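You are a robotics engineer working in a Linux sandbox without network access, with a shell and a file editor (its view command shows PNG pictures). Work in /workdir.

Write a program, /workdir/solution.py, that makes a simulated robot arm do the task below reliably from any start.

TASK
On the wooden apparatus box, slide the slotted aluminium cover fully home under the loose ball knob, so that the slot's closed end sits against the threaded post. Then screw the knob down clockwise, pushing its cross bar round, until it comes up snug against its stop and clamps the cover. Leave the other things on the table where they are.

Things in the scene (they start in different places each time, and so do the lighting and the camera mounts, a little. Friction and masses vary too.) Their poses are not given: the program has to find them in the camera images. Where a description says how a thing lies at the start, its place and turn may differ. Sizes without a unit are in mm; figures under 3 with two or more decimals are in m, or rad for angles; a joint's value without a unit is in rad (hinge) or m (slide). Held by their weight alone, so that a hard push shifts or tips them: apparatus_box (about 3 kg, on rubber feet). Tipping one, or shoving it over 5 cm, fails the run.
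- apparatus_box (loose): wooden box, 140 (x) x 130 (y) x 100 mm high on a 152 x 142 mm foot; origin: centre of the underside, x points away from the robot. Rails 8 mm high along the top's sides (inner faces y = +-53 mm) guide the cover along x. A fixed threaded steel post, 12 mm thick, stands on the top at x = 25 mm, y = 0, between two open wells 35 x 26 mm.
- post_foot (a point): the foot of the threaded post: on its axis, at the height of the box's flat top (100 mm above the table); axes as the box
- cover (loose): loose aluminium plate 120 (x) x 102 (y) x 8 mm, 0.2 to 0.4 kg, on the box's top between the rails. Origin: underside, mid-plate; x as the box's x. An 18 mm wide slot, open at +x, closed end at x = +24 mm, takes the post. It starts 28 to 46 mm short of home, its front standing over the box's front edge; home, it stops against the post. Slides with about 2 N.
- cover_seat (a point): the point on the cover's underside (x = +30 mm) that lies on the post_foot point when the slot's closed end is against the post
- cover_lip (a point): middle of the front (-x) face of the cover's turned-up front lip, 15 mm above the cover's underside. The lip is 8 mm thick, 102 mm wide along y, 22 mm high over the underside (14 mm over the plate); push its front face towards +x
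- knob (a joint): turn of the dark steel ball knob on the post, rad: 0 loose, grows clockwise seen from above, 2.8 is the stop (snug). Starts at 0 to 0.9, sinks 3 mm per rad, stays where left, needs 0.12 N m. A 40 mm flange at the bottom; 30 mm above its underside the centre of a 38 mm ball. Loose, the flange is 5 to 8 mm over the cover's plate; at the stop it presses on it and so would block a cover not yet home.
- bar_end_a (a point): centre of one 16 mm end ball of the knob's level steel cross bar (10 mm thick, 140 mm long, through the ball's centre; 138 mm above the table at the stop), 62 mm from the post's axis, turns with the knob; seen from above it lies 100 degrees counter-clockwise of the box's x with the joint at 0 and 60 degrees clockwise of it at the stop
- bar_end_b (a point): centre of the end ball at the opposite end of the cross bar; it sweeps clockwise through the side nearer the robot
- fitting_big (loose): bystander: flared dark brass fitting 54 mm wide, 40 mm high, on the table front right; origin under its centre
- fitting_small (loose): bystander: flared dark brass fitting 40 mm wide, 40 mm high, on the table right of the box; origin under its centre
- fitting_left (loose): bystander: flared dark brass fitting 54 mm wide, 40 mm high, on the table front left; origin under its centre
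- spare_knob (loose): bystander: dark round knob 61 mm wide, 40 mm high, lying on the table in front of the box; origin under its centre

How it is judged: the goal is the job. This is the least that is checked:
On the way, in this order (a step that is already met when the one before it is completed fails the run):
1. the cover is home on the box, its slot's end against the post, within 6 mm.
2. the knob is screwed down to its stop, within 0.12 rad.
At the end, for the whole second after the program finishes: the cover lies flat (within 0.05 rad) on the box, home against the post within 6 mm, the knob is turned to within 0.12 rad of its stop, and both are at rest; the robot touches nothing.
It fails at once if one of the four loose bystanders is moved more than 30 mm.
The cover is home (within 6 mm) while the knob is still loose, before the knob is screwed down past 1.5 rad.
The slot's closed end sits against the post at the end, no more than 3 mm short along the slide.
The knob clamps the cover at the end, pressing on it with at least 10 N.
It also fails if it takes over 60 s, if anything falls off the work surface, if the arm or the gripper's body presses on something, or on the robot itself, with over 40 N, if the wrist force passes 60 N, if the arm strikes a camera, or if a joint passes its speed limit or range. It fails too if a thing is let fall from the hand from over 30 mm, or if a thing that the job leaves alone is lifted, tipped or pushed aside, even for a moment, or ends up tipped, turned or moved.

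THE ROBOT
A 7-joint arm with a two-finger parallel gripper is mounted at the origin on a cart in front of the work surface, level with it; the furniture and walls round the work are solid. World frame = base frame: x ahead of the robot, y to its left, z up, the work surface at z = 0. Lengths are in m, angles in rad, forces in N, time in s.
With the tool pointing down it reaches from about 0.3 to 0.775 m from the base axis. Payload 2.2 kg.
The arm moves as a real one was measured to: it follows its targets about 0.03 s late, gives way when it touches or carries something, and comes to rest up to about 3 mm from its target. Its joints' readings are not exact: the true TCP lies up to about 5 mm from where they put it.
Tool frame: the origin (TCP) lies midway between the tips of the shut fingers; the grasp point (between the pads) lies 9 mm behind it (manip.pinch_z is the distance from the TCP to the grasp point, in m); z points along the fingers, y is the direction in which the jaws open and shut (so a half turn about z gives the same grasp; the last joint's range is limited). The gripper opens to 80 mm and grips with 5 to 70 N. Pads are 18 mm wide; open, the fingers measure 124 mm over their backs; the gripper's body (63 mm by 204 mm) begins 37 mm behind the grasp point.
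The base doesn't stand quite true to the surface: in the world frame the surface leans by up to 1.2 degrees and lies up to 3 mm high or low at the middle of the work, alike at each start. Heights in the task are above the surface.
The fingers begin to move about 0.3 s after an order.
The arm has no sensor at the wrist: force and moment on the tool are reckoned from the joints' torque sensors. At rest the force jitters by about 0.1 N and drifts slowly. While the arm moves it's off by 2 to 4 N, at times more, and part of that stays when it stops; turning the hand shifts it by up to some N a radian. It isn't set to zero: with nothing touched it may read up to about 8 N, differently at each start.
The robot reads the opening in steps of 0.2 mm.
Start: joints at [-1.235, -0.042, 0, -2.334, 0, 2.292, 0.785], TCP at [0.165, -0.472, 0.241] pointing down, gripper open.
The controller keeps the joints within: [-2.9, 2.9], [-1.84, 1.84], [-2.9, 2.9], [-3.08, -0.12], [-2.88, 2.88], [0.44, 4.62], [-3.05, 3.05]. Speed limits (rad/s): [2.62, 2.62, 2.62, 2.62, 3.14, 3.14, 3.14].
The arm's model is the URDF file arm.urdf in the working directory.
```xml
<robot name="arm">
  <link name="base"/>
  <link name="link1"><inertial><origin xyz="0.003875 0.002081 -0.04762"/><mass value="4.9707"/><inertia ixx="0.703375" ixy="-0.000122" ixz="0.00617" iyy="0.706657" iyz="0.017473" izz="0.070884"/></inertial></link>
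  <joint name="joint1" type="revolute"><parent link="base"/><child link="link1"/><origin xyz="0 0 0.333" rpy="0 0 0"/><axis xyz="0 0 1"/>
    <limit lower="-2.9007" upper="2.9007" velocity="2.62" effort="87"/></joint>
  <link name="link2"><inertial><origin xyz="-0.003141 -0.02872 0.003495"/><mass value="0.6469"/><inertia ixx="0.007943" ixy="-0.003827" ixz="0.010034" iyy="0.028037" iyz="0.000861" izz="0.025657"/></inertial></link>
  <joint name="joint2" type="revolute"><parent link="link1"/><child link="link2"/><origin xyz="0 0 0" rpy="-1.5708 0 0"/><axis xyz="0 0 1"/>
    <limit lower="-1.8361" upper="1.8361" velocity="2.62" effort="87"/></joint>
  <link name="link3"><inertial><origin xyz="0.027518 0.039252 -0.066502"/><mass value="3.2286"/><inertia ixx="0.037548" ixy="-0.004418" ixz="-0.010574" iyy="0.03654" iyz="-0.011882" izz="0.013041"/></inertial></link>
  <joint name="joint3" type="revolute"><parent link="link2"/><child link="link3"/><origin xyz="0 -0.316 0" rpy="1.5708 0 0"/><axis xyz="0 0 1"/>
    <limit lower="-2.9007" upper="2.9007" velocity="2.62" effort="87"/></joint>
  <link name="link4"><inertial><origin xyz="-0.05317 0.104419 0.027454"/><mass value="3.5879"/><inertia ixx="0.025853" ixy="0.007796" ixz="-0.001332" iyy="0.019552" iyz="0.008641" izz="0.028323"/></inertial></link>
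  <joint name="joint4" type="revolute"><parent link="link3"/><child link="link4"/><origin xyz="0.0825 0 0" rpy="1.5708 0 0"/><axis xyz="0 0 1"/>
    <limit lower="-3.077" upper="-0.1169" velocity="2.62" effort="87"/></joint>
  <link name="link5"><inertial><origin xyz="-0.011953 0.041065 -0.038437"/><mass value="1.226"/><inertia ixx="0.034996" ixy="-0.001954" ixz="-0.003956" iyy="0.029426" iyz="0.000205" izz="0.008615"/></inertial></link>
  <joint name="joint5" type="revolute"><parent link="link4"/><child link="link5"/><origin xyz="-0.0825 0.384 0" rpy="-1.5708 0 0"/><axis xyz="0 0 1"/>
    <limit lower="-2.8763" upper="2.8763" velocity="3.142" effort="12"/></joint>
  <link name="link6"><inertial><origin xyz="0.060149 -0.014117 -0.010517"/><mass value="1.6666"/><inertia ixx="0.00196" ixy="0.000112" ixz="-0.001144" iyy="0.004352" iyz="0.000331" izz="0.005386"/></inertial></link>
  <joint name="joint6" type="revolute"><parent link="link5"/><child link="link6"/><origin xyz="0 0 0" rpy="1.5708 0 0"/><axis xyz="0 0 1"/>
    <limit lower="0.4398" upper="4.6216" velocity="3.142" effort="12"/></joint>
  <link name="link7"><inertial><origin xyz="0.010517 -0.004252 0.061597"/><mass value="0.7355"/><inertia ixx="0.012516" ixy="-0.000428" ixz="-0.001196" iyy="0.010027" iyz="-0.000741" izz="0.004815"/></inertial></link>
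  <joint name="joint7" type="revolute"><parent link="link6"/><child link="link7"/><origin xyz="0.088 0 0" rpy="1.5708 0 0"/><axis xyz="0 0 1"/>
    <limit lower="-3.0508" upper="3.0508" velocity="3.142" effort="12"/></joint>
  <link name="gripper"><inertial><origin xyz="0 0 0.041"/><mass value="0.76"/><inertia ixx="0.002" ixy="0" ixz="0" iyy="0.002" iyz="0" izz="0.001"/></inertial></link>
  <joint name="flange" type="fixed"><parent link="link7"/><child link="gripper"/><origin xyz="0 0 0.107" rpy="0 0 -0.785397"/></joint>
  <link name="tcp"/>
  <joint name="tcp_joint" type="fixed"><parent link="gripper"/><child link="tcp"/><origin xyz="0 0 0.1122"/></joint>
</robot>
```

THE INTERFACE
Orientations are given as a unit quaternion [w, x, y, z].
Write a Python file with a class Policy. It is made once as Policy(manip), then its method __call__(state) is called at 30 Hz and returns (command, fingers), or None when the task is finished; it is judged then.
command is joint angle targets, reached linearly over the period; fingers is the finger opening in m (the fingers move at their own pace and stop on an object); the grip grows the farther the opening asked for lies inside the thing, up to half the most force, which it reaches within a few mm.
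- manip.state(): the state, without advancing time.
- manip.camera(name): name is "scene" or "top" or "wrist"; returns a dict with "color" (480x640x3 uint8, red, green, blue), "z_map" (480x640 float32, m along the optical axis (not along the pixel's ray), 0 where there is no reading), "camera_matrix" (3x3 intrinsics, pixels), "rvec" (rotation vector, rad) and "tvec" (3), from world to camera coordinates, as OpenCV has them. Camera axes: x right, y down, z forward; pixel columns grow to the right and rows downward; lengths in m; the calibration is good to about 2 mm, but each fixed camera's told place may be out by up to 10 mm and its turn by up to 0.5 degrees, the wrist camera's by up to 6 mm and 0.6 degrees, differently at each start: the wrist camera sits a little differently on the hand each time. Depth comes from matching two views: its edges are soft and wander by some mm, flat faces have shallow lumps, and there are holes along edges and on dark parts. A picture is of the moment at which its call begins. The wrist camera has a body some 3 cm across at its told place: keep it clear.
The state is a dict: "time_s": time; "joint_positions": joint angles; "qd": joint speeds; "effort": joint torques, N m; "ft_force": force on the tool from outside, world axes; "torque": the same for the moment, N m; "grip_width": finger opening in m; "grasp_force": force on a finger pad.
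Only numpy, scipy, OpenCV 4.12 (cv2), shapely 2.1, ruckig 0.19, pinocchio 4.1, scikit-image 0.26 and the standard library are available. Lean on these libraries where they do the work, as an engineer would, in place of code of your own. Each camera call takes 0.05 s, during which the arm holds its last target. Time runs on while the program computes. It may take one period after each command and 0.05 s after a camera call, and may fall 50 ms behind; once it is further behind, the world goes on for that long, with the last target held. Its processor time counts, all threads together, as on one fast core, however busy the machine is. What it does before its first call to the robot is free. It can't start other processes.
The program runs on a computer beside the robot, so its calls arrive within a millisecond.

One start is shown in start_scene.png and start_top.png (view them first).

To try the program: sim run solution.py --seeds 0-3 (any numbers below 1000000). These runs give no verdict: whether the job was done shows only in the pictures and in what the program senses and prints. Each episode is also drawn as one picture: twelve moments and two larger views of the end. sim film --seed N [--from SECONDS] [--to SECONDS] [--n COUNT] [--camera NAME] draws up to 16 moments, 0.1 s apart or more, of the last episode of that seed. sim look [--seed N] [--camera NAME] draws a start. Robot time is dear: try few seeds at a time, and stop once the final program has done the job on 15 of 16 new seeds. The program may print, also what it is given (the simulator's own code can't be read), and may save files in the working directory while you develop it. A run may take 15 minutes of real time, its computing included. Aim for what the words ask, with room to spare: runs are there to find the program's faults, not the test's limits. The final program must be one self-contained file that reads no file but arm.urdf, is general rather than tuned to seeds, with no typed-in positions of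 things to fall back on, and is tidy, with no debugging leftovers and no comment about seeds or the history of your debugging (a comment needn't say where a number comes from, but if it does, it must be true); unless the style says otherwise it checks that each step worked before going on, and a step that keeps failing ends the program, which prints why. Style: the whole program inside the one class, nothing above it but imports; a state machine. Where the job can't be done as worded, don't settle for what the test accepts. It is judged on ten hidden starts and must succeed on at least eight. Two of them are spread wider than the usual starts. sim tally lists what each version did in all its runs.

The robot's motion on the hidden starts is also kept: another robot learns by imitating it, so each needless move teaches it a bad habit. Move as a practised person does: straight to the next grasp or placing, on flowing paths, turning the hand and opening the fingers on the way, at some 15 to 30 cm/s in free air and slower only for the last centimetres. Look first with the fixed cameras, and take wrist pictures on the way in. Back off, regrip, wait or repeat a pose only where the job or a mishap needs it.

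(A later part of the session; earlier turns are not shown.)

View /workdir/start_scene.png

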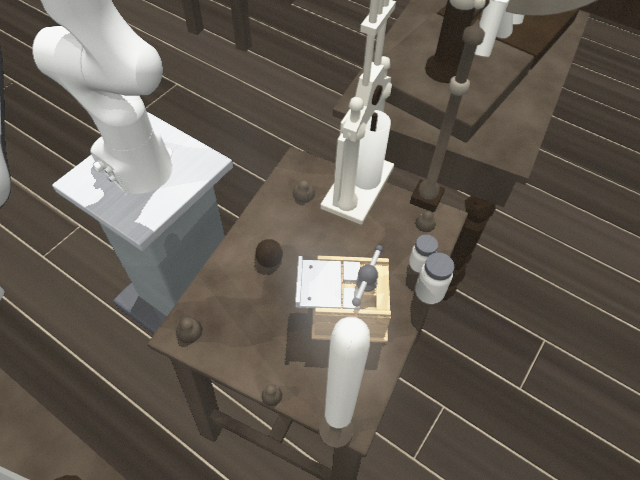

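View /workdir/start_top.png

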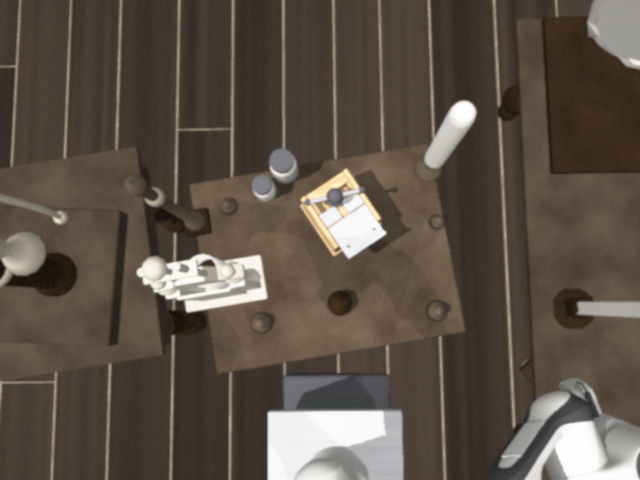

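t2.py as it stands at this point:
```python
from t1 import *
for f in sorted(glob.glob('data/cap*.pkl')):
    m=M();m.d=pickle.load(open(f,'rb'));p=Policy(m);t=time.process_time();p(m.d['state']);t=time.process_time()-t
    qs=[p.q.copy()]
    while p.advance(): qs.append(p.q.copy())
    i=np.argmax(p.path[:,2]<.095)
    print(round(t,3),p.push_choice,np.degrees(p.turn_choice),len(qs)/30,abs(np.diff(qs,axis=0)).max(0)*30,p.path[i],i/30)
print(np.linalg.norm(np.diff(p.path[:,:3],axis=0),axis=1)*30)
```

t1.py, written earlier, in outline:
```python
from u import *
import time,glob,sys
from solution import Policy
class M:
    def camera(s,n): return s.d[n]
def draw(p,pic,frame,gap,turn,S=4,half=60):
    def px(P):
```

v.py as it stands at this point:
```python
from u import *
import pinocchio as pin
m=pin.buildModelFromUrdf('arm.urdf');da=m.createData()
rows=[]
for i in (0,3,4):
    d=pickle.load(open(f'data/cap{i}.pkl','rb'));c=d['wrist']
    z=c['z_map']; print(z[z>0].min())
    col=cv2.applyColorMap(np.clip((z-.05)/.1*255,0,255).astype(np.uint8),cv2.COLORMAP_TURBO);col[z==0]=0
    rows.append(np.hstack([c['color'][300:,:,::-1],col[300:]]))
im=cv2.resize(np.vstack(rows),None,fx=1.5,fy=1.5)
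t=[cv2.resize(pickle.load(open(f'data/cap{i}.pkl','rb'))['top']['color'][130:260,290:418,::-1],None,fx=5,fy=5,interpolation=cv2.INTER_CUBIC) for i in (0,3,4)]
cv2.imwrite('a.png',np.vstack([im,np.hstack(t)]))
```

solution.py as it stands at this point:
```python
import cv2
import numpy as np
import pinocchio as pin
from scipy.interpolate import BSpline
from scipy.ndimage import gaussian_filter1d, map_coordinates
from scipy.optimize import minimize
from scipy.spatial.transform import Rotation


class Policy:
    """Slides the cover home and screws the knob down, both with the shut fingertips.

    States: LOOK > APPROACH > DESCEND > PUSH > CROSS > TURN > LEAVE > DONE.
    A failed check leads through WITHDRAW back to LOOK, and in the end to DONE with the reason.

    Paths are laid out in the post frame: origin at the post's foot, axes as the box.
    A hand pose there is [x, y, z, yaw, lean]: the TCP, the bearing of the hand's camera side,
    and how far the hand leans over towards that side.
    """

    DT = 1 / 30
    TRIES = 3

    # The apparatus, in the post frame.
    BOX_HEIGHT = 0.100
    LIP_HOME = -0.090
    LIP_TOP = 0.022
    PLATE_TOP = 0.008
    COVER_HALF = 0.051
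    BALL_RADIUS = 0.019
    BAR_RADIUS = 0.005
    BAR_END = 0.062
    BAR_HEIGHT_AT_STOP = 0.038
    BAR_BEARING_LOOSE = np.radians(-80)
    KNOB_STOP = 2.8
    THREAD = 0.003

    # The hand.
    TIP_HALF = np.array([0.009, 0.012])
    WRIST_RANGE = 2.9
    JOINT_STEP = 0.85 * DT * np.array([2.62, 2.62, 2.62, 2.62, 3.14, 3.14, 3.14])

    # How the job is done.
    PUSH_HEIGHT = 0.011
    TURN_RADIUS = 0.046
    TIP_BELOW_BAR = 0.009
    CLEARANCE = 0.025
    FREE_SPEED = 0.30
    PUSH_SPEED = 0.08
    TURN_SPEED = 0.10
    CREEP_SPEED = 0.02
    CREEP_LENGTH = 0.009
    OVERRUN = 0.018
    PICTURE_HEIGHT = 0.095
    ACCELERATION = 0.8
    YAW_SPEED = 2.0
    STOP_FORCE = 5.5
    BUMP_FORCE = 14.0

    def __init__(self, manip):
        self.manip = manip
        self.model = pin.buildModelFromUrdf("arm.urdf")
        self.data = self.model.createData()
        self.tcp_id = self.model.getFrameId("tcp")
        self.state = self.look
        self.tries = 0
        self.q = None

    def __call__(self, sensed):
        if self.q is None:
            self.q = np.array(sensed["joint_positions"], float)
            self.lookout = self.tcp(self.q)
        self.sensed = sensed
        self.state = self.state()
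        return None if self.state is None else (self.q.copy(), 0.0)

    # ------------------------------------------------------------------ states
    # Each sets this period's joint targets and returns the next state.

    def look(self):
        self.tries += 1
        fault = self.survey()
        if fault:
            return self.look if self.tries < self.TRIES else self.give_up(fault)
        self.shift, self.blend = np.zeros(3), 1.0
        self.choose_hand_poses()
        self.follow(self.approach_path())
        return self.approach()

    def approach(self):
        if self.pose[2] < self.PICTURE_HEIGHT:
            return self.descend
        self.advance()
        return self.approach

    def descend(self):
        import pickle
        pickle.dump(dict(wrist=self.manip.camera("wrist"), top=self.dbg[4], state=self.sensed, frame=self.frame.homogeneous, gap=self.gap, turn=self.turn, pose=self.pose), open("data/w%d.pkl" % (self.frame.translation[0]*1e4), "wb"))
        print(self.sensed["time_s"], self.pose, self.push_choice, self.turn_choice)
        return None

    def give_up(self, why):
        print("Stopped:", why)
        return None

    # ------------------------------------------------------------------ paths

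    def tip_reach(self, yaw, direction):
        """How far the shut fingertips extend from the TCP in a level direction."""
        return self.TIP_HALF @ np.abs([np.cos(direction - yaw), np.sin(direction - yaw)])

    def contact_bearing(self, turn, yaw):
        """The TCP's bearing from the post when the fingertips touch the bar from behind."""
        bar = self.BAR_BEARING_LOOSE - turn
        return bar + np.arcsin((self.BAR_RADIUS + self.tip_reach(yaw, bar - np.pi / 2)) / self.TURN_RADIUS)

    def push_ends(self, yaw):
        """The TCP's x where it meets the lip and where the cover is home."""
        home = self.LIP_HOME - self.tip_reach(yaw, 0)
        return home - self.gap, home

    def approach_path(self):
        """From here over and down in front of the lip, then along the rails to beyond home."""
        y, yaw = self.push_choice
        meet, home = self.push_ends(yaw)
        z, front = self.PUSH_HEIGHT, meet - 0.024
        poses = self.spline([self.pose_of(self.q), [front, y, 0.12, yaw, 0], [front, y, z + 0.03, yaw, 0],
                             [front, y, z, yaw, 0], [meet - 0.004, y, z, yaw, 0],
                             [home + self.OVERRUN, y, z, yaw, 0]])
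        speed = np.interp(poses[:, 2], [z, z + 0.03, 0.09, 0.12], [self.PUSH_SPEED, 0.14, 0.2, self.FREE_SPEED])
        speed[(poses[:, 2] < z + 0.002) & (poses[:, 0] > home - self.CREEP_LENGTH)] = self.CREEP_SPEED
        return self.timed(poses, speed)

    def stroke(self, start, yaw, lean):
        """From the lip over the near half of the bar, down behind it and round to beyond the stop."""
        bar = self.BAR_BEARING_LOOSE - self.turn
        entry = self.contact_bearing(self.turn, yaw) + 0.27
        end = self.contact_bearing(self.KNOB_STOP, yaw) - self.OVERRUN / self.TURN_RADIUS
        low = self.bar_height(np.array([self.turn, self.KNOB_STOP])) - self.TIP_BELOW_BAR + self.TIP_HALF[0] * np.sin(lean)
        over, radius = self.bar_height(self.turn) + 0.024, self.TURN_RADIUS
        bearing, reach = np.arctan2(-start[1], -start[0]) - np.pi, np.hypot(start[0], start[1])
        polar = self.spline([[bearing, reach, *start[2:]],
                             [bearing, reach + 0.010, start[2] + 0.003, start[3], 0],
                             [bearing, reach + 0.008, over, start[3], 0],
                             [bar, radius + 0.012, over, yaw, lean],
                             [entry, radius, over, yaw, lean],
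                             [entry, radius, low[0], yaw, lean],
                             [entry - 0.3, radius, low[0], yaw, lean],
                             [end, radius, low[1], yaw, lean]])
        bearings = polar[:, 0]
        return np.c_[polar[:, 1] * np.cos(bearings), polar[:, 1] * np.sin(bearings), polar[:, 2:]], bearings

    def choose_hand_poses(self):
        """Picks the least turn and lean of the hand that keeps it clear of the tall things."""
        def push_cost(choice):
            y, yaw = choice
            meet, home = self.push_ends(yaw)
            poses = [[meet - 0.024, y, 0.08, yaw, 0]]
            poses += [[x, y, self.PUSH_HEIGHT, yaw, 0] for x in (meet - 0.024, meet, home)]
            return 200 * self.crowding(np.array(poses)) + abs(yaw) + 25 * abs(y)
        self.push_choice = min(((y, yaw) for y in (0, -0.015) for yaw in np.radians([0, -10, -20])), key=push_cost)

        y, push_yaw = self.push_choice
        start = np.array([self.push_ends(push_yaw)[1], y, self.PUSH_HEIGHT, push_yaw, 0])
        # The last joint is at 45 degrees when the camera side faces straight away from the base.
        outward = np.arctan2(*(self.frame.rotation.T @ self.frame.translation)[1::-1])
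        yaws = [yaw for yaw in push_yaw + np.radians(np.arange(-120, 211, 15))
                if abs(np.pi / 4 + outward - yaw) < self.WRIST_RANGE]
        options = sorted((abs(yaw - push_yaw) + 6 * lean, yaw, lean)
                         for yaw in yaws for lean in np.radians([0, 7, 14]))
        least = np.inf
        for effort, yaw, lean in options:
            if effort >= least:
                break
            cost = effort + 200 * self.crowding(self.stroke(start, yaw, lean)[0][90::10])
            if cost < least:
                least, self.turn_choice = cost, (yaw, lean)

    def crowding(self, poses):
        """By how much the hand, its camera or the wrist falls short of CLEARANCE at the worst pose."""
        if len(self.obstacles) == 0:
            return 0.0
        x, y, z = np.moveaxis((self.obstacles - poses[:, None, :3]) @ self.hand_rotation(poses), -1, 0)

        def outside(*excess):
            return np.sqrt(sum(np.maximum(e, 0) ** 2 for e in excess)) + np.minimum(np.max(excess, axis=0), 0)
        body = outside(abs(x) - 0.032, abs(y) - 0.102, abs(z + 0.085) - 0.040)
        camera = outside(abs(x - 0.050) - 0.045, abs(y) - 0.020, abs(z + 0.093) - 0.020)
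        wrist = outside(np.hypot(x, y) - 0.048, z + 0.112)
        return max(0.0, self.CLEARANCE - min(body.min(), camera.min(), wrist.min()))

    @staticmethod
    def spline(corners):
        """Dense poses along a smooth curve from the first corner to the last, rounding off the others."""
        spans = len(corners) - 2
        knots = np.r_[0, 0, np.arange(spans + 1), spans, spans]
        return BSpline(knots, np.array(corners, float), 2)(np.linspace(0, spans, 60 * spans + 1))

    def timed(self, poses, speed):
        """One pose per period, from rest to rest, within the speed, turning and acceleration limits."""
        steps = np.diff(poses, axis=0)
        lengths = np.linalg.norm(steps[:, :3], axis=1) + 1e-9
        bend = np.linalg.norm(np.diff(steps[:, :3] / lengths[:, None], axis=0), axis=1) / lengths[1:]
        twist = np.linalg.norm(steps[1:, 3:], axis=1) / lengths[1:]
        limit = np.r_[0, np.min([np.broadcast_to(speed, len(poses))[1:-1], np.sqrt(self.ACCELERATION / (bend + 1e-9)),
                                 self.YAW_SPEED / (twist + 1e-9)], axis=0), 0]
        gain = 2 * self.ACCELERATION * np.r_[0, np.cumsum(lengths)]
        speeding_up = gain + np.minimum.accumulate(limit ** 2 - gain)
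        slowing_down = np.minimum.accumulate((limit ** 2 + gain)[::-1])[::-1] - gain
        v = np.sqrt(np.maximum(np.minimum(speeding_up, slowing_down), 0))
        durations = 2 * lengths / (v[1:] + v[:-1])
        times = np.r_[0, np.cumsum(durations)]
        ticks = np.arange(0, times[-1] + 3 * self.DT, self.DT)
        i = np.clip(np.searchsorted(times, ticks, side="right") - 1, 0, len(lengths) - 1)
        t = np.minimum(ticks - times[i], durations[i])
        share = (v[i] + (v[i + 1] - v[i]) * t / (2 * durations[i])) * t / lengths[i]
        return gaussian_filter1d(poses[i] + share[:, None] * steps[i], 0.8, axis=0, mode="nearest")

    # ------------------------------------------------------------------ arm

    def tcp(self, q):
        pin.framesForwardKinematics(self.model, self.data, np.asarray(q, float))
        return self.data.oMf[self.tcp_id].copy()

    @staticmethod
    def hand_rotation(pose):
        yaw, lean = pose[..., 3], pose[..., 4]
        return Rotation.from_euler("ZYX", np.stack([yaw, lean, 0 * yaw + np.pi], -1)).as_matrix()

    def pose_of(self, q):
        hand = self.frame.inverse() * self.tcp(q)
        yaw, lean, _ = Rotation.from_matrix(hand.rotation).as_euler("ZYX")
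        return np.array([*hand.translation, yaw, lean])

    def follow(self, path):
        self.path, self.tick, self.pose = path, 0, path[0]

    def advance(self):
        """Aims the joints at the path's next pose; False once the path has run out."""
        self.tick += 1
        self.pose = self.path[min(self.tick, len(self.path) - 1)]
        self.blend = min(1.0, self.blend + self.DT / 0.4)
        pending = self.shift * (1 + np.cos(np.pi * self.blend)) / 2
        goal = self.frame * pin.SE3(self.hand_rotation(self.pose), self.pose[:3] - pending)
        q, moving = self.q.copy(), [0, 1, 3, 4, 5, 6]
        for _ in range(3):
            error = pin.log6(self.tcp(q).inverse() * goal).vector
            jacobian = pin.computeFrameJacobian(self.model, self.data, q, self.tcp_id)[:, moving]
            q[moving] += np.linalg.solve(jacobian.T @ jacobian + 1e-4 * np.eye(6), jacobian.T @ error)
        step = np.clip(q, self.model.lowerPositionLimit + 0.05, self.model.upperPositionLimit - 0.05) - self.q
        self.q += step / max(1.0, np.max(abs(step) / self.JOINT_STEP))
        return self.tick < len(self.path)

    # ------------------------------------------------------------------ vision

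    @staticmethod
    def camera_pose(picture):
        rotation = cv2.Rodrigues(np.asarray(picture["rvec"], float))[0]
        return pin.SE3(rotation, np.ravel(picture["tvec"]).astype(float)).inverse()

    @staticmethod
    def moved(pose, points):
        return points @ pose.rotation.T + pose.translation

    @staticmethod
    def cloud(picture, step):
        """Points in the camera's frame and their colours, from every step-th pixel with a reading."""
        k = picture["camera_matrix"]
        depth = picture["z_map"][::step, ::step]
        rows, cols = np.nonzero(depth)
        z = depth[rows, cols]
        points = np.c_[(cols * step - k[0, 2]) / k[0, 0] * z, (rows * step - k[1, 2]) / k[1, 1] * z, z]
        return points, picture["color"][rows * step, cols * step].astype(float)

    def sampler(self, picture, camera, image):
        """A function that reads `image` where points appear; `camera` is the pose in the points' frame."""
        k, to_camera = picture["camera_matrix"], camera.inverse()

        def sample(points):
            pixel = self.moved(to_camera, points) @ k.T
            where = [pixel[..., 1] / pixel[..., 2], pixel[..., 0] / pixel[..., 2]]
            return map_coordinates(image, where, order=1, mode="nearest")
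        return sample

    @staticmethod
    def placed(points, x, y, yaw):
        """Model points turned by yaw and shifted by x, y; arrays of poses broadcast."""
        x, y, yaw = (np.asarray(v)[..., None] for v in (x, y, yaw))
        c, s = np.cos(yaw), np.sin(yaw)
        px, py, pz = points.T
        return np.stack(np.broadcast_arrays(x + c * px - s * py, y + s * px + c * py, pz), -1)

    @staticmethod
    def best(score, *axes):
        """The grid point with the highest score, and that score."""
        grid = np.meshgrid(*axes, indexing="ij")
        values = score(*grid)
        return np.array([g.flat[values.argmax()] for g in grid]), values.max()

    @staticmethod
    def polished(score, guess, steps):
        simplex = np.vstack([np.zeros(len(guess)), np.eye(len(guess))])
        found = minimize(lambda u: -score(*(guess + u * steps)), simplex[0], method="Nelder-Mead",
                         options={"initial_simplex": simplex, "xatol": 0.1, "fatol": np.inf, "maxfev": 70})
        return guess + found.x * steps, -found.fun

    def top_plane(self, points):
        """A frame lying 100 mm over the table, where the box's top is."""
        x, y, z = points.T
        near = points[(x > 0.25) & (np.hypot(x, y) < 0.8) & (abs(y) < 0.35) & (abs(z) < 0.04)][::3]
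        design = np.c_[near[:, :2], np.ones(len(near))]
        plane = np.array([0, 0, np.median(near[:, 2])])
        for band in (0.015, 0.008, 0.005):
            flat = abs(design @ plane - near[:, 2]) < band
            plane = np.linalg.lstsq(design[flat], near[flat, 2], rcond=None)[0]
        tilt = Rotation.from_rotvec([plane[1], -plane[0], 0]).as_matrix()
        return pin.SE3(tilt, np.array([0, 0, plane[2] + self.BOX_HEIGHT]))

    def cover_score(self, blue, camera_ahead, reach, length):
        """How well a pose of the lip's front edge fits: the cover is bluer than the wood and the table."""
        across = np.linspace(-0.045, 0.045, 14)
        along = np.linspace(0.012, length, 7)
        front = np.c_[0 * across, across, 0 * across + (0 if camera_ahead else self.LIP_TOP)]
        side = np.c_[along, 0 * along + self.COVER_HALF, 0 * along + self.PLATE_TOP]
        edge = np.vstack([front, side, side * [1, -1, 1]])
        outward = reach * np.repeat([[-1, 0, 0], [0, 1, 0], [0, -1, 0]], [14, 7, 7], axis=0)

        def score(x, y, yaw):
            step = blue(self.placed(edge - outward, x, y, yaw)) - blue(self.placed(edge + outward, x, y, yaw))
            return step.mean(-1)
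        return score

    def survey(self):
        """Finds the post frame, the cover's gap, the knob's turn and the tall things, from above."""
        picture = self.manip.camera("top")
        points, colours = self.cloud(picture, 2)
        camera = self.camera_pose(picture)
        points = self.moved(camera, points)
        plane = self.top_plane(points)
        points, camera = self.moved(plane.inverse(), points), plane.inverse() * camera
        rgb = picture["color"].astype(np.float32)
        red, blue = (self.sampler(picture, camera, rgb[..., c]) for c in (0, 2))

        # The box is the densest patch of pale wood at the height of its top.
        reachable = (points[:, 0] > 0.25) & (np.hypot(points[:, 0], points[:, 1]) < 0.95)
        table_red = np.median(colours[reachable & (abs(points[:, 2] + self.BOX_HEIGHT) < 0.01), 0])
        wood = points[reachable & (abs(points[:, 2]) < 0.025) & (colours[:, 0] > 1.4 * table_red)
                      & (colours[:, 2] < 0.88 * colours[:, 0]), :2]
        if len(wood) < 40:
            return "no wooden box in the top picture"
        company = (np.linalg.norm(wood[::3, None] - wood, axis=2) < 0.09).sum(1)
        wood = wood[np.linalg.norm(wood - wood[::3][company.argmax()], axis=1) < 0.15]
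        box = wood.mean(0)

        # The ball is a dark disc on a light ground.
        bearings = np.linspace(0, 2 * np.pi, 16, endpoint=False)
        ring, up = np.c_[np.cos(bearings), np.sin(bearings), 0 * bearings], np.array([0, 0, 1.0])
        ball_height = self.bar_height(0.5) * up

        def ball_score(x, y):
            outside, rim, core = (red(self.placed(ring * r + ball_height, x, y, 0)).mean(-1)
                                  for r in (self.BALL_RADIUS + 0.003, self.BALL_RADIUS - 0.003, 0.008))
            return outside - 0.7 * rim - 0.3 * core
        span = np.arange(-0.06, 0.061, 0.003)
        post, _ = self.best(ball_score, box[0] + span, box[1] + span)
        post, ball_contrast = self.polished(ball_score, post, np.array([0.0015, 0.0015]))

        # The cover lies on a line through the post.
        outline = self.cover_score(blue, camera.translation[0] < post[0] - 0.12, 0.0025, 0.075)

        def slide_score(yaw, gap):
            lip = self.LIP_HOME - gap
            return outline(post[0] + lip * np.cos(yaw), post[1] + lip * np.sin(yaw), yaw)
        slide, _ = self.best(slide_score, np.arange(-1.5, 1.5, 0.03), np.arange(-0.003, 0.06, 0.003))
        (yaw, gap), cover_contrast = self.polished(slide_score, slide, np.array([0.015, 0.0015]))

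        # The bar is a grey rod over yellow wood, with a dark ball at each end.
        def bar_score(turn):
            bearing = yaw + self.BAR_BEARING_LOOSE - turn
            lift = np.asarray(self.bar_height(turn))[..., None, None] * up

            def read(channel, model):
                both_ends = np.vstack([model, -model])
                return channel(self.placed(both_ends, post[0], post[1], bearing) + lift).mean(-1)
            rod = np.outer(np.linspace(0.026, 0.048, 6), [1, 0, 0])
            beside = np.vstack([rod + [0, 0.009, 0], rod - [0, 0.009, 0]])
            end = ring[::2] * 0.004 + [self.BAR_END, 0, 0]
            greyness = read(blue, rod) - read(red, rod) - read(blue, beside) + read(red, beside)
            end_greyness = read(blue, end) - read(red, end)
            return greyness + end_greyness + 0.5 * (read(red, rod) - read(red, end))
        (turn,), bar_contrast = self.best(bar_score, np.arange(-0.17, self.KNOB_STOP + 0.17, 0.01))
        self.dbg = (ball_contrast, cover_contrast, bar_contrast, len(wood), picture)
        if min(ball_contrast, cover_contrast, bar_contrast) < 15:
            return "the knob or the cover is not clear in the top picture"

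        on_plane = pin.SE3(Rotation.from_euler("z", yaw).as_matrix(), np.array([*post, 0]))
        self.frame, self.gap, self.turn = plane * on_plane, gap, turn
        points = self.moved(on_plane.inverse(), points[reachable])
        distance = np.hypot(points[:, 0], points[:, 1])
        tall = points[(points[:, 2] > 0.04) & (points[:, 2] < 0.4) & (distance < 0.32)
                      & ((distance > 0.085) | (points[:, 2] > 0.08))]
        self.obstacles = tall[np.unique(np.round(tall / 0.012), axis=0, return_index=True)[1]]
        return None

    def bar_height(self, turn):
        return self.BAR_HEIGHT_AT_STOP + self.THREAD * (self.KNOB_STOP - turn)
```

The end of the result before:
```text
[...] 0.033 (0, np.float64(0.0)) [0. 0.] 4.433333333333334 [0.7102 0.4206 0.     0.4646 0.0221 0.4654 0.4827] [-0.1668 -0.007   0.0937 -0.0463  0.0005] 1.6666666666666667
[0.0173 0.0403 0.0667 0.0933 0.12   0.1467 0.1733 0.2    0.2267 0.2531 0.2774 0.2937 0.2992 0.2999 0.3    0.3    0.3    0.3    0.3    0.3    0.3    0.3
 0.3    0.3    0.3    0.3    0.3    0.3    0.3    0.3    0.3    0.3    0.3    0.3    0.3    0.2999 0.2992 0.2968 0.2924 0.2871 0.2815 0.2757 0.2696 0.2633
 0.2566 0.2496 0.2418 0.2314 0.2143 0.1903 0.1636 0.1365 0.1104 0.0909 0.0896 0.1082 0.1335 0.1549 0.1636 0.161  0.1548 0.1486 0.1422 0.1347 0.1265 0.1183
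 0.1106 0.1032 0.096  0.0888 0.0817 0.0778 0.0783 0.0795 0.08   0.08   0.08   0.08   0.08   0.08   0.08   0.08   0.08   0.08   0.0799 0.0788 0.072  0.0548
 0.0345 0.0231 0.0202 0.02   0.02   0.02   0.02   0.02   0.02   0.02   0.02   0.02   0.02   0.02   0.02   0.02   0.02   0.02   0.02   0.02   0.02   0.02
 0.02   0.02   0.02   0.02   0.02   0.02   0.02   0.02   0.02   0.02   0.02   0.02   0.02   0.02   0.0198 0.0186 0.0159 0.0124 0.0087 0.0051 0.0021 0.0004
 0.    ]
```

```bash
cd /workdir; python3 - <<'E'
s=open('solution.py').read()
old=s[s.index("        poses = self.spline([self.pose_of"):s.index("        speed = np.interp(poses[:, 2]")]
s=s.replace(old,'''        here, above = self.pose_of(self.q), np.array([front, y, 0.105, yaw, 0])
        bend = above + (here - above) * min(0.5, 0.13 / np.linalg.norm((here - above)[:3]))
        bend[2] = 0.125
        poses = self.spline([here, bend, above, [front, y, z, yaw, 0], [meet - 0.004, y, z, yaw, 0],
                             [home + self.OVERRUN, y, z, yaw, 0]])
''')
open('solution.py','w').write(s)
E
OMP_NUM_THREADS=1 python3 t2.py | tail -7; cp solution.py part.py; sim run part.py --seeds 25,28,20 || sim run part.py --seeds 25-28
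```

```text
0.048 (0, np.float64(0.0)) [0. 0.] 4.3 [0.7127 0.4828 0.     0.4659 0.0221 0.4807 0.4812] [-0.166  -0.0065  0.091  -0.0428  0.0005] 1.6666666666666667
[0.0173 0.0403 0.0667 0.0933 0.12   0.1467 0.1733 0.2    0.2266 0.2529 0.2768 0.293  0.299  0.2999 0.3    0.3    0.3    0.3    0.3    0.3    0.3    0.3
 0.3    0.3    0.3    0.3    0.3    0.3    0.3    0.3    0.3    0.3    0.3    0.3    0.3    0.3    0.3    0.2999 0.2992 0.2968 0.2932 0.2889 0.2842 0.2785
 0.2714 0.2622 0.2492 0.2314 0.2134 0.1999 0.1918 0.1874 0.183  0.177  0.1703 0.1639 0.1576 0.1513 0.145  0.1381 0.1301 0.1219 0.114  0.1067 0.0999 0.0933
 0.0852 0.0728 0.0621 0.0658 0.0757 0.0796 0.08   0.08   0.08   0.08   0.08   0.08   0.08   0.08   0.0799 0.0791 0.0732 0.0569 0.0364 0.0237 0.0203 0.02
 0.02   0.02   0.02   0.02   0.02   0.02   0.02   0.02   0.02   0.02   0.02   0.02   0.02   0.02   0.02   0.02   0.02   0.02   0.02   0.02   0.02   0.02
 0.02   0.02   0.02   0.02   0.02   0.02   0.02   0.02   0.02   0.02   0.0198 0.0188 0.0162 0.0127 0.0091 0.0055 0.0023 0.0005 0.    ]
seed 25: ran (3.43 s)
  peaks (forces smoothed over 0.04 s; joint_speed as a share of its limit): {'wrist_N': 3.55, 'joint_speed': 0.26}
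  printed:
    2.0833 [-0.15311513 -0.01201859  0.0912562  -0.01379793  0.00047819] (0, np.float64(0.0)) (np.float64(-0.5235987755982988), np.float64(0.0))
seed 28: ran (3.7 s)
  peaks (forces smoothed over 0.04 s; joint_speed as a share of its limit): {'wrist_N': 3.59, 'joint_speed': 0.36}
  printed:
    2.35 [-0.16508476 -0.01282866  0.09383157 -0.3496338   0.00040557] (0, np.float64(-0.3490658503988659)) (np.float64(-0.3490658503988659), np.float64(0.0))
seed 20: ran (3.57 s)
  peaks (forces smoothed over 0.04 s; joint_speed as a share of its limit): {'wrist_N': 3.6, 'joint_speed': 0.3}
  printed:
    2.2167 [-0.1657225  -0.01255566  0.09318631 -0.02769025  0.00059687] (0, np.float64(0.0)) (np.float64(0.0), np.float64(0.0))
seed 20 drawn, picture: /workdir/pics/film_9_20.png
seed 25 drawn, picture: /workdir/pics/film_9_25.png
seed 28 drawn, picture: /workdir/pics/film_9_28.png
3 run
```

```bash
cd /workdir; cat > v.py <<'E'
from t1 import *
import pinocchio as pin
rows=[]
for f in sorted(glob.glob('data/w*.pkl')):
    d=pickle.load(open(f,'rb'));c=d['wrist'];p=Policy(None);F=pin.SE3(d['frame'])
    print(f,F.translation,d['gap'],d['turn'])
    P,_=p.cloud(c,1);cam=p.camera_pose(c)
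    print((p.tcp(d['state']['joint_positions']).inverse()*cam).translation)
    B=p.moved(F.inverse()*cam,P)
    T=p.moved(p.tcp(d['state']['joint_positions']).inverse()*cam,P);T=T[(T[:,2]<.02)&(T[:,2]>-.05)]
    side=hm(np.c_[-T[:,2],T[:,1],T[:,0]],-.015,.045,-.03,.03,.000125,-.01,.02,2)
    rows.append(np.hstack([c['color'][...,::-1],hm(B,-.2,.04,-.12,.12,.0005,-.02,.04,2),side]))
cv2.imwrite('a.png',np.vstack(rows))
E
python3 v.py
```

View /workdir/a.png

View /workdir/pics/film_9_28.png

```text
data/w5018.pkl [ 0.5018 -0.0256  0.0976] 0.0454189453125 0.47000000000000053
[ 0.0754  0.0003 -0.0925]
data/w6176.pkl [0.6177 0.0112 0.1002] 0.036708412170410154 0.6400000000000007
[ 0.0754  0.0003 -0.0925]
data/w6415.pkl [ 0.6415 -0.1618  0.0891] 0.02896206665039063 0.0700000000000002
[ 0.0754  0.0003 -0.0925]
```

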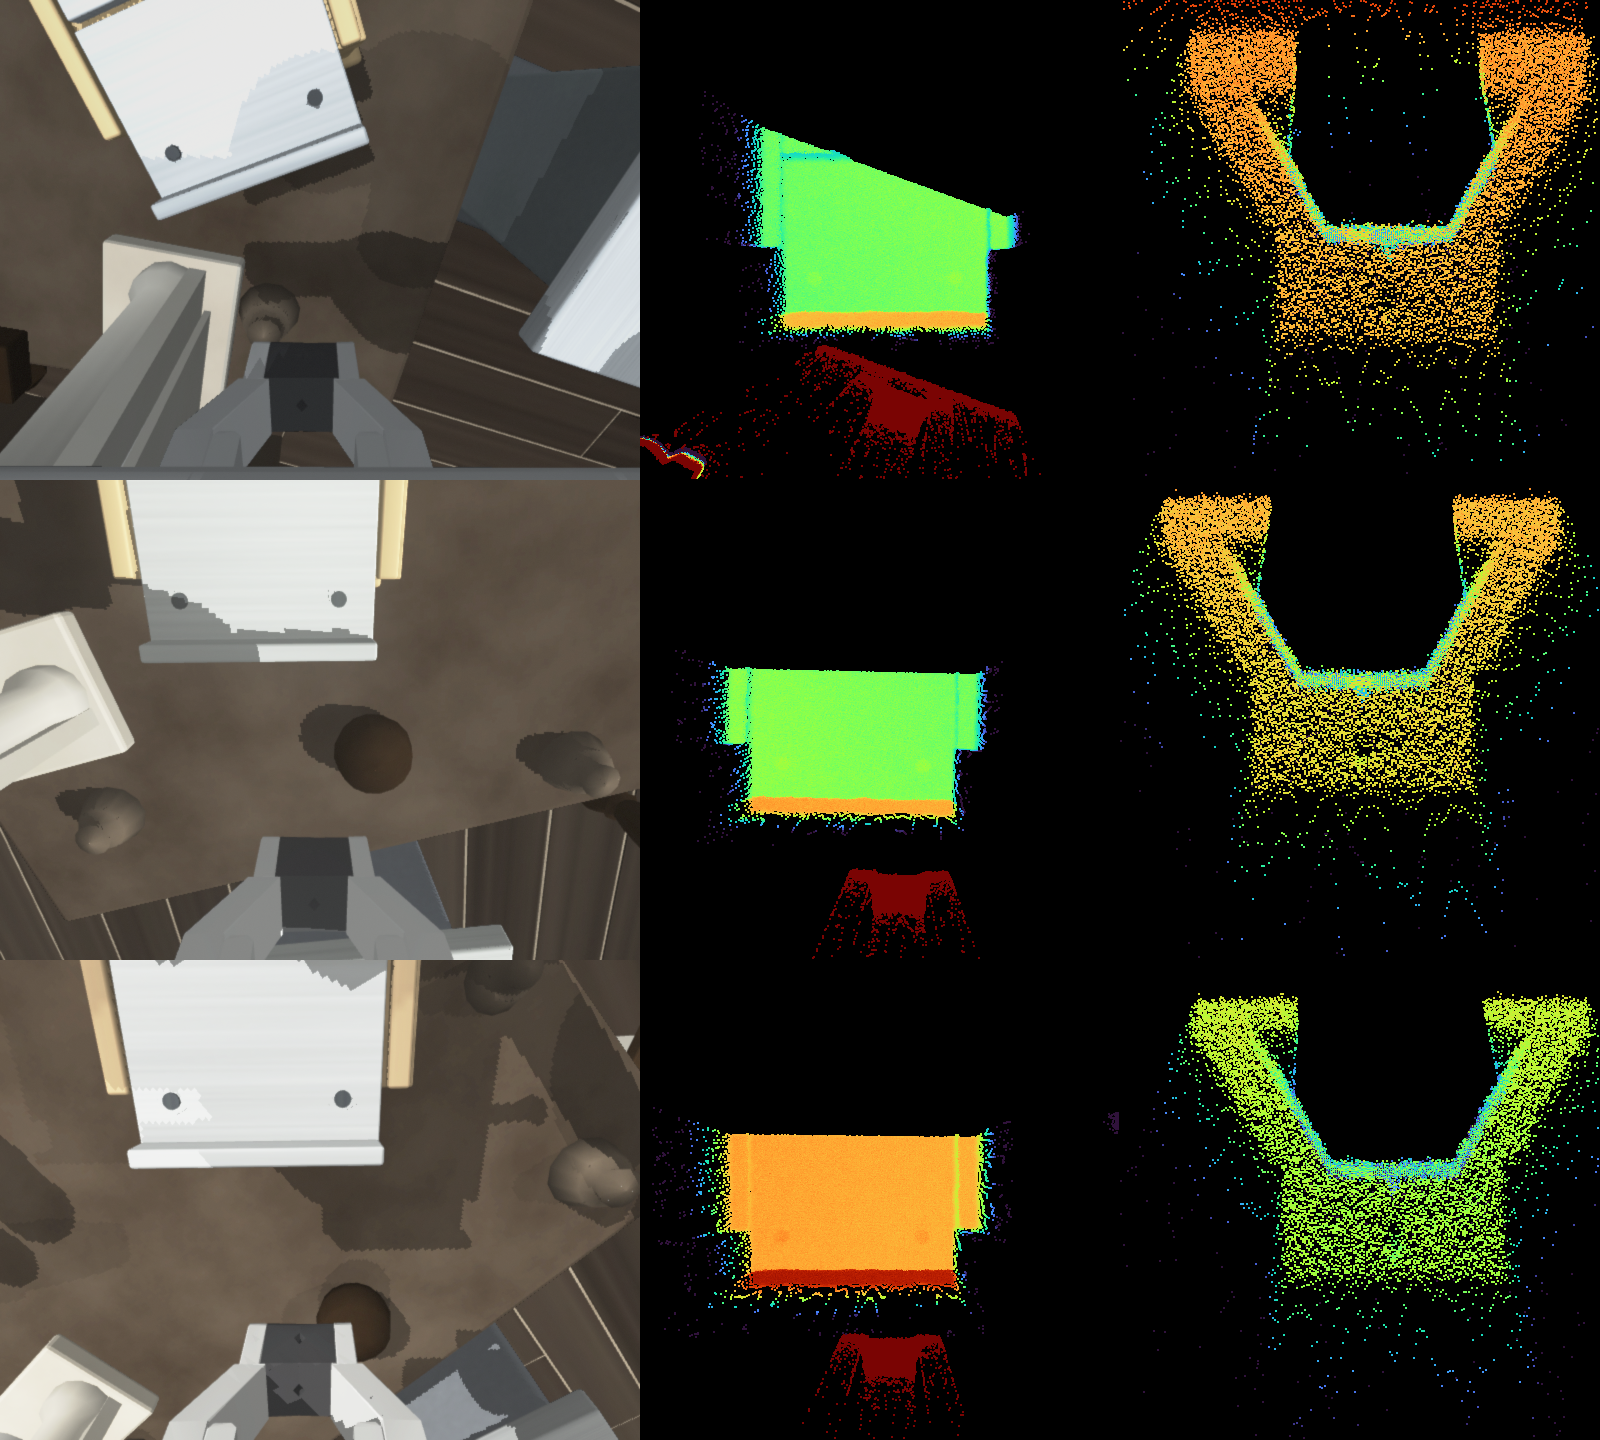

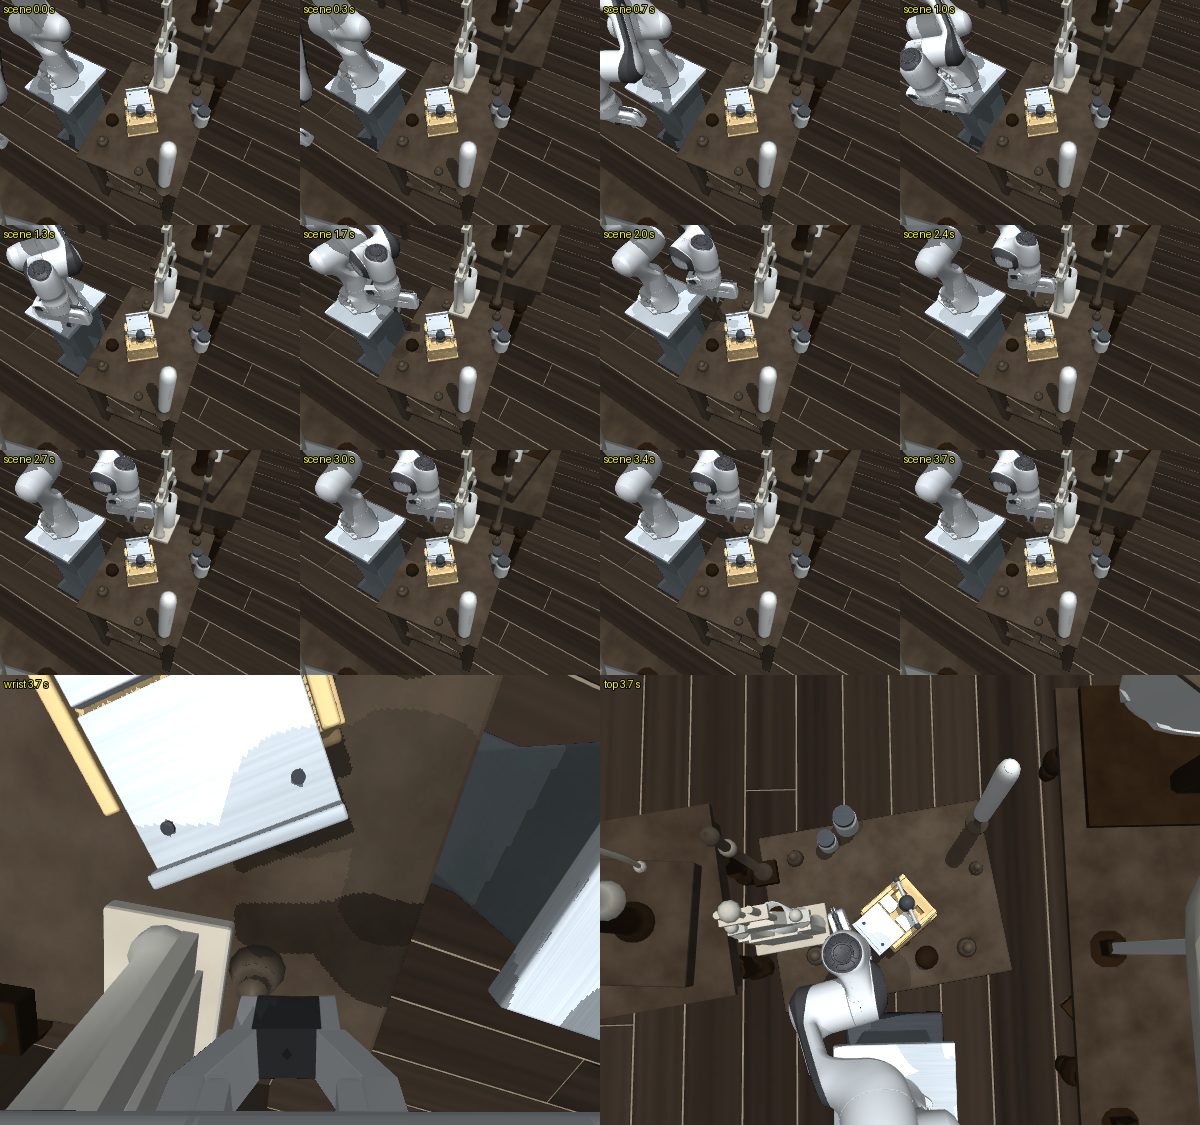

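```bash
cd /workdir; python3 - <<'E'
s=open('solution.py').read()
a=s.index("    def look(self):");b=s.index("    # ------------------------------------------------------------------ paths")
s=s[:a]+'''    def look(self):
        self.tries += 1
        fault = self.survey()
        if fault:
            return self.look if self.tries < self.TRIES else self.give_up(fault)
        self.old_frame, self.blend = self.frame, 1.0
        self.choose_hand_poses()
        self.follow(self.approach_path())
        return self.approach()

    def approach(self):
        if self.pose[2] < self.PICTURE_HEIGHT:
            fault = self.correct_frame()
            return self.recover(fault) if fault else self.descend()
        self.advance()
        return self.recover("the hand bumped into something on the way") if self.bumped() else self.approach

    def descend(self):
        if self.bumped():
            return self.recover("the hand bumped into something in front of the cover")
        self.advance()
        return self.descend if self.pose[2] > self.PUSH_HEIGHT + 0.001 else self.push

    def push(self):
        home = self.push_ends(self.push_choice[1])[1]
        if not self.blocked(0, self.pose[0] > home - self.CREEP_LENGTH):
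            return self.push if self.advance() else self.recover("the cover never met the post")
        short = home - self.pose_of(self.sensed["joint_positions"])[0]
        print("cover", short)
        if short > 0.005:
            return self.recover(f"the cover stuck {1000 * short:.0f} mm short of home")
        self.follow(self.turn_path())
        return self.cross()

    def cross(self):
        self.advance()
        if self.pose[2] > self.LIP_TOP and self.bumped():
            return self.recover("the hand bumped into something over the bar")
        behind_bar = self.bearing(self.pose) > self.BAR_BEARING_LOOSE - self.turn
        down = self.pose[2] < self.bar_height(self.turn) - 0.003
        return self.screw if behind_bar and down else self.cross

    def screw(self):
        stop = self.contact_bearing(self.KNOB_STOP, self.turn_choice[0])
        near = self.bearing(self.pose) < stop + self.CREEP_LENGTH / self.TURN_RADIUS
        if not self.blocked(self.bearing(self.pose) - np.pi / 2, near):
            return self.screw if self.advance() else self.recover("the knob never met its stop")
        short = self.bearing(self.pose_of(self.sensed["joint_positions"])) - stop
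        print("knob", short)
        if short > 0.12:
            return self.recover(f"the knob stuck {short:.2f} rad short of its stop")
        self.follow(self.lift_path())
        return self.leave()

    def leave(self):
        return self.leave if self.advance() else None

    def withdraw(self):
        if self.advance():
            return self.withdraw
        return self.look if self.tries < self.TRIES else self.give_up(self.fault)

    def recover(self, fault):
        """Lifts the hand clear and takes it out of the top camera's way, for a fresh look."""
        print(f"Try {self.tries}: {fault}")
        self.fault = fault
        self.follow(self.lift_path(self.pose_of(self.lookout)))
        return self.withdraw()

    def give_up(self, why):
        print("Stopped:", why)
        return None

    # ------------------------------------------------------------------ force

    def force(self):
        """The force on the tool in the post frame, less what was read before the path began."""
        return self.frame.rotation.T @ (self.sensed["ft_force"] - self.unloaded)

    def bumped(self):
        return np.linalg.norm(self.force()) > self.BUMP_FORCE

    def blocked(self, direction, creeping):
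        """True once the push meets something solid: a rise over the drag felt while creeping."""
        resistance = -self.force()[:2] @ [np.cos(direction), np.sin(direction)]
        if creeping:
            self.drag.append(resistance)
        if len(self.drag) > 5 and resistance > np.median(self.drag[2:7]) + self.STOP_FORCE:
            return True
        return self.bumped()

'''+s[b:]
s=s.replace("self.lookout = self.tcp(self.q)","self.lookout = self.q.copy()")
s=s.replace('''        self.tries += 1
        fault''','''        self.tries += 1
        self.unloaded = np.array(self.sensed["ft_force"])
        fault''')
s=s.replace('''    def choose_hand_poses(self):''','''    def turn_path(self):
        poses, bearings = self.stroke(self.pose, *self.turn_choice)
        pushing = np.arange(len(poses)) > bearings.argmax()
        speed = np.where(pushing, self.TURN_SPEED, 0.22)
        stop = self.contact_bearing(self.KNOB_STOP, self.turn_choice[0])
        speed[pushing & (bearings < stop + self.CREEP_LENGTH / self.TURN_RADIUS)] = self.CREEP_SPEED
        return self.timed(poses, speed)

    def lift_path(self, onward=None):
        """Eases back the way the hand came and rises clear, then goes on to a pose if one is given."""
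        back = self.path[max(self.tick - 4, 0)] - self.pose
        back *= 0.012 / max(np.linalg.norm(back[:3]), 1e-6) * np.array([1, 1, 0, 0, 0])
        eased = self.pose + back
        above = np.r_[eased[:2], max(eased[2], 0.10), eased[3:]]
        corners = [self.pose, eased + [0, 0, 0.002, 0, 0], above]
        if onward is not None:
            corners += [np.r_[self.LIP_HOME - 0.04, -0.03, 0.13, self.push_choice[1], 0], onward]
        return self.timed(self.spline(corners), self.FREE_SPEED)

    @staticmethod
    def bearing(pose):
        """The TCP's bearing from the post, falling steadily as the near half of the bar is pushed round."""
        return np.arctan2(-pose[0], pose[1]) % (2 * np.pi) - 1.5 * np.pi

    def choose_hand_poses(self):''')
s=s.replace('''return np.arctan2(-pose[0], pose[1]) % (2 * np.pi) - 1.5 * np.pi''','''return (np.arctan2(pose[1], pose[0]) - 0.8) % (2 * np.pi) + 0.8 - 2 * np.pi''')
s=s.replace("bearing, reach = np.arctan2(-start[1], -start[0]) - np.pi, np.hypot","bearing, reach = self.bearing(start), np.hypot")
s=s.replace("self.path, self.tick, self.pose = path, 0, path[0]","self.path, self.tick, self.pose, self.drag = path, 0, path[0], []")
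s=s.replace('''        pending = self.shift * (1 + np.cos(np.pi * self.blend)) / 2
        goal = self.frame * pin.SE3(self.hand_rotation(self.pose), self.pose[:3] - pending)
''','''        frame = pin.SE3.Interpolate(self.old_frame, self.frame, (1 - np.cos(np.pi * self.blend)) / 2)
        goal = frame * pin.SE3(self.hand_rotation(self.pose), self.pose[:3].copy())
''')
s=s.replace("[0.009, 0.012]","[0.009, 0.0135]")
s=s.replace('''    def bar_height(self, turn):''','''    def correct_frame(self):
        """Moves the post frame to where the wrist camera sees the lip, measured from the fingertips."""
        picture = self.manip.camera("wrist")
        hand = self.tcp(self.manip.state()["joint_positions"] if False else self.sensed["joint_positions"])
        points = self.moved(hand.inverse() * self.camera_pose(picture), self.cloud(picture, 2)[0])

        # The fingertips' side face shows how the camera sits on the hand.
        face = points[(abs(points - [self.TIP_HALF[0], 0, -0.004]) < [0.010, 0.025, 0.014]).all(1)]
        if len(face) < 100:
            return "the wrist camera does not see the shut fingers"
        face = face[abs(face[:, 0] - np.median(face[:, 0])) < 0.0015]
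        tip = np.percentile(face[:, 2], 99)
        face = face[face[:, 2] > tip - 0.010]
        seen = np.array([np.median(face[:, 0]), np.median(face[:, 1]), tip])
        self.dbg2 = [seen - [self.TIP_HALF[0], 0, 0], picture]
        points = self.moved(self.frame.inverse() * hand, points - seen + [self.TIP_HALF[0], 0, 0])

        # The lip is a ridge along the front of the plate.
        expected = np.array([self.LIP_HOME - self.gap, 0, self.PLATE_TOP])
        plate = points[(abs(points - expected - [0.05, 0, 0]) < [0.02, 0.03, 0.03]).all(1), 2]
        if len(plate) < 100:
            return "the wrist camera does not see the cover"
        expected[2] = np.median(plate) + self.LIP_TOP - self.PLATE_TOP
        ridge = points[(abs(points - expected) < [0.04, 0.085, 0.002]).all(1)]
        if len(ridge) > 100:
            ridge = ridge[abs(ridge[:, 0] - np.median(ridge[:, 0])) < 0.009]
        if len(ridge) < 100:
            return "the wrist camera does not see the cover's lip"
        right, left = np.percentile(ridge[:, 1], [2, 98])
        if abs((left - right) / 0.96 - 2 * self.COVER_HALF) > 0.012:
            return "the ridge in the wrist picture is not the cover's lip"
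        slope, x = np.polyfit(ridge[:, 1] - (left + right) / 2, ridge[:, 0], 1)
        rotation = Rotation.from_euler("z", -np.arctan(slope)).as_matrix()
        middle = np.array([expected[0] + self.LIP_THICKNESS / 2, 0, self.LIP_TOP])
        found = np.array([x, (left + right) / 2, expected[2]])
        self.dbg2 += [found - middle, np.degrees(-slope), left - right, len(ridge)]
        self.old_frame, self.blend = self.frame, 0.0
        self.frame = self.frame * pin.SE3(rotation, found - rotation @ middle)
        return None

    def bar_height(self, turn):''').replace('self.manip.state()["joint_positions"] if False else ','')
s=s.replace("    LIP_TOP = 0.022\n","    LIP_TOP = 0.022\n    LIP_THICKNESS = 0.008\n")
open('solution.py','w').write(s)
E
cat > t3.py <<'E'
from t1 import *
import pinocchio as pin
for f in sorted(glob.glob('data/w*.pkl')):
    m=M();m.d=d=pickle.load(open(f,'rb'));p=Policy(m);p.survey();p.sensed=d['state'];t=time.process_time();r=p.correct_frame();t=time.process_time()-t
    print(r,round(t,3),p.dbg2[0],p.dbg2[2:],p.frame.translation)
E
OMP_NUM_THREADS=1 python3 t3.py
cat > mk.py <<'E'
s=open('solution.py').read().replace('class Policy','class Base')
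s+='''
import pickle, time
class Policy(Base):
    def __init__(s,m):
        super().__init__(m); s.log=[]; s.pics=[]
        class W:
            def camera(_,n):
                p=m.camera(n); s.pics.append((n,p,s.sensed)); return p
        s.m=m; s.manip=W()
    def __call__(s,st):
        name=s.state.__name__; t=time.process_time()
        r=super().__call__(st)
        if hasattr(s,'pose'):
            s.log.append(dict(t=st['time_s'],name=name,cpu=time.process_time()-t,pose=s.pose.copy(),act=s.pose_of(st['joint_positions']),F=s.force(),raw=np.array(st['ft_force']),qd=np.array(st['qd']),q=np.array(st['joint_positions']),eff=np.array(st['effort']),w=st['grip_width']))
        if r is None:
            i='%04d_%04d'%(s.frame.translation[0]*1e4,abs(s.frame.translation[1])*1e4)
            pickle.dump(dict(log=s.log,pics=s.pics,end=s.m.camera('wrist'),scene=s.m.camera('scene'),state=st,frame=s.frame.homogeneous,old=s.old_frame.homogeneous,gap=s.gap,turn=s.turn,pc=s.push_choice,tc=s.turn_choice),open('data/r%s.pkl'%i,'wb'))
            print(i,'gap %.4f turn %.2f'%(s.gap,s.turn),np.round(s.push_choice,2),np.degrees(s.turn_choice).round())
        return r
'''
open('dev.py','w').write(s)
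E
```

```text
None 0.016 [ 0.001  -0.0034 -0.0011] [array([ 0.0102, -0.0058, -0.0024]), np.float64(0.25080454246251194), np.float64(0.09367743391367489), 857] [ 0.5046 -0.0368  0.0954]
None 0.018 [-0.0008 -0.0002 -0.0061] [array([ 0.0012,  0.0138, -0.0068]), np.float64(-1.1209230918970683), np.float64(0.09538514725795022), 949] [0.6199 0.0223 0.0931]
None 0.018 [-0.004  -0.0046 -0.0044] [array([0.0009, 0.0092, 0.009 ]), np.float64(0.11540425372153718), np.float64(0.09461082260917465), 1066] [ 0.6477 -0.1546  0.0981]
```

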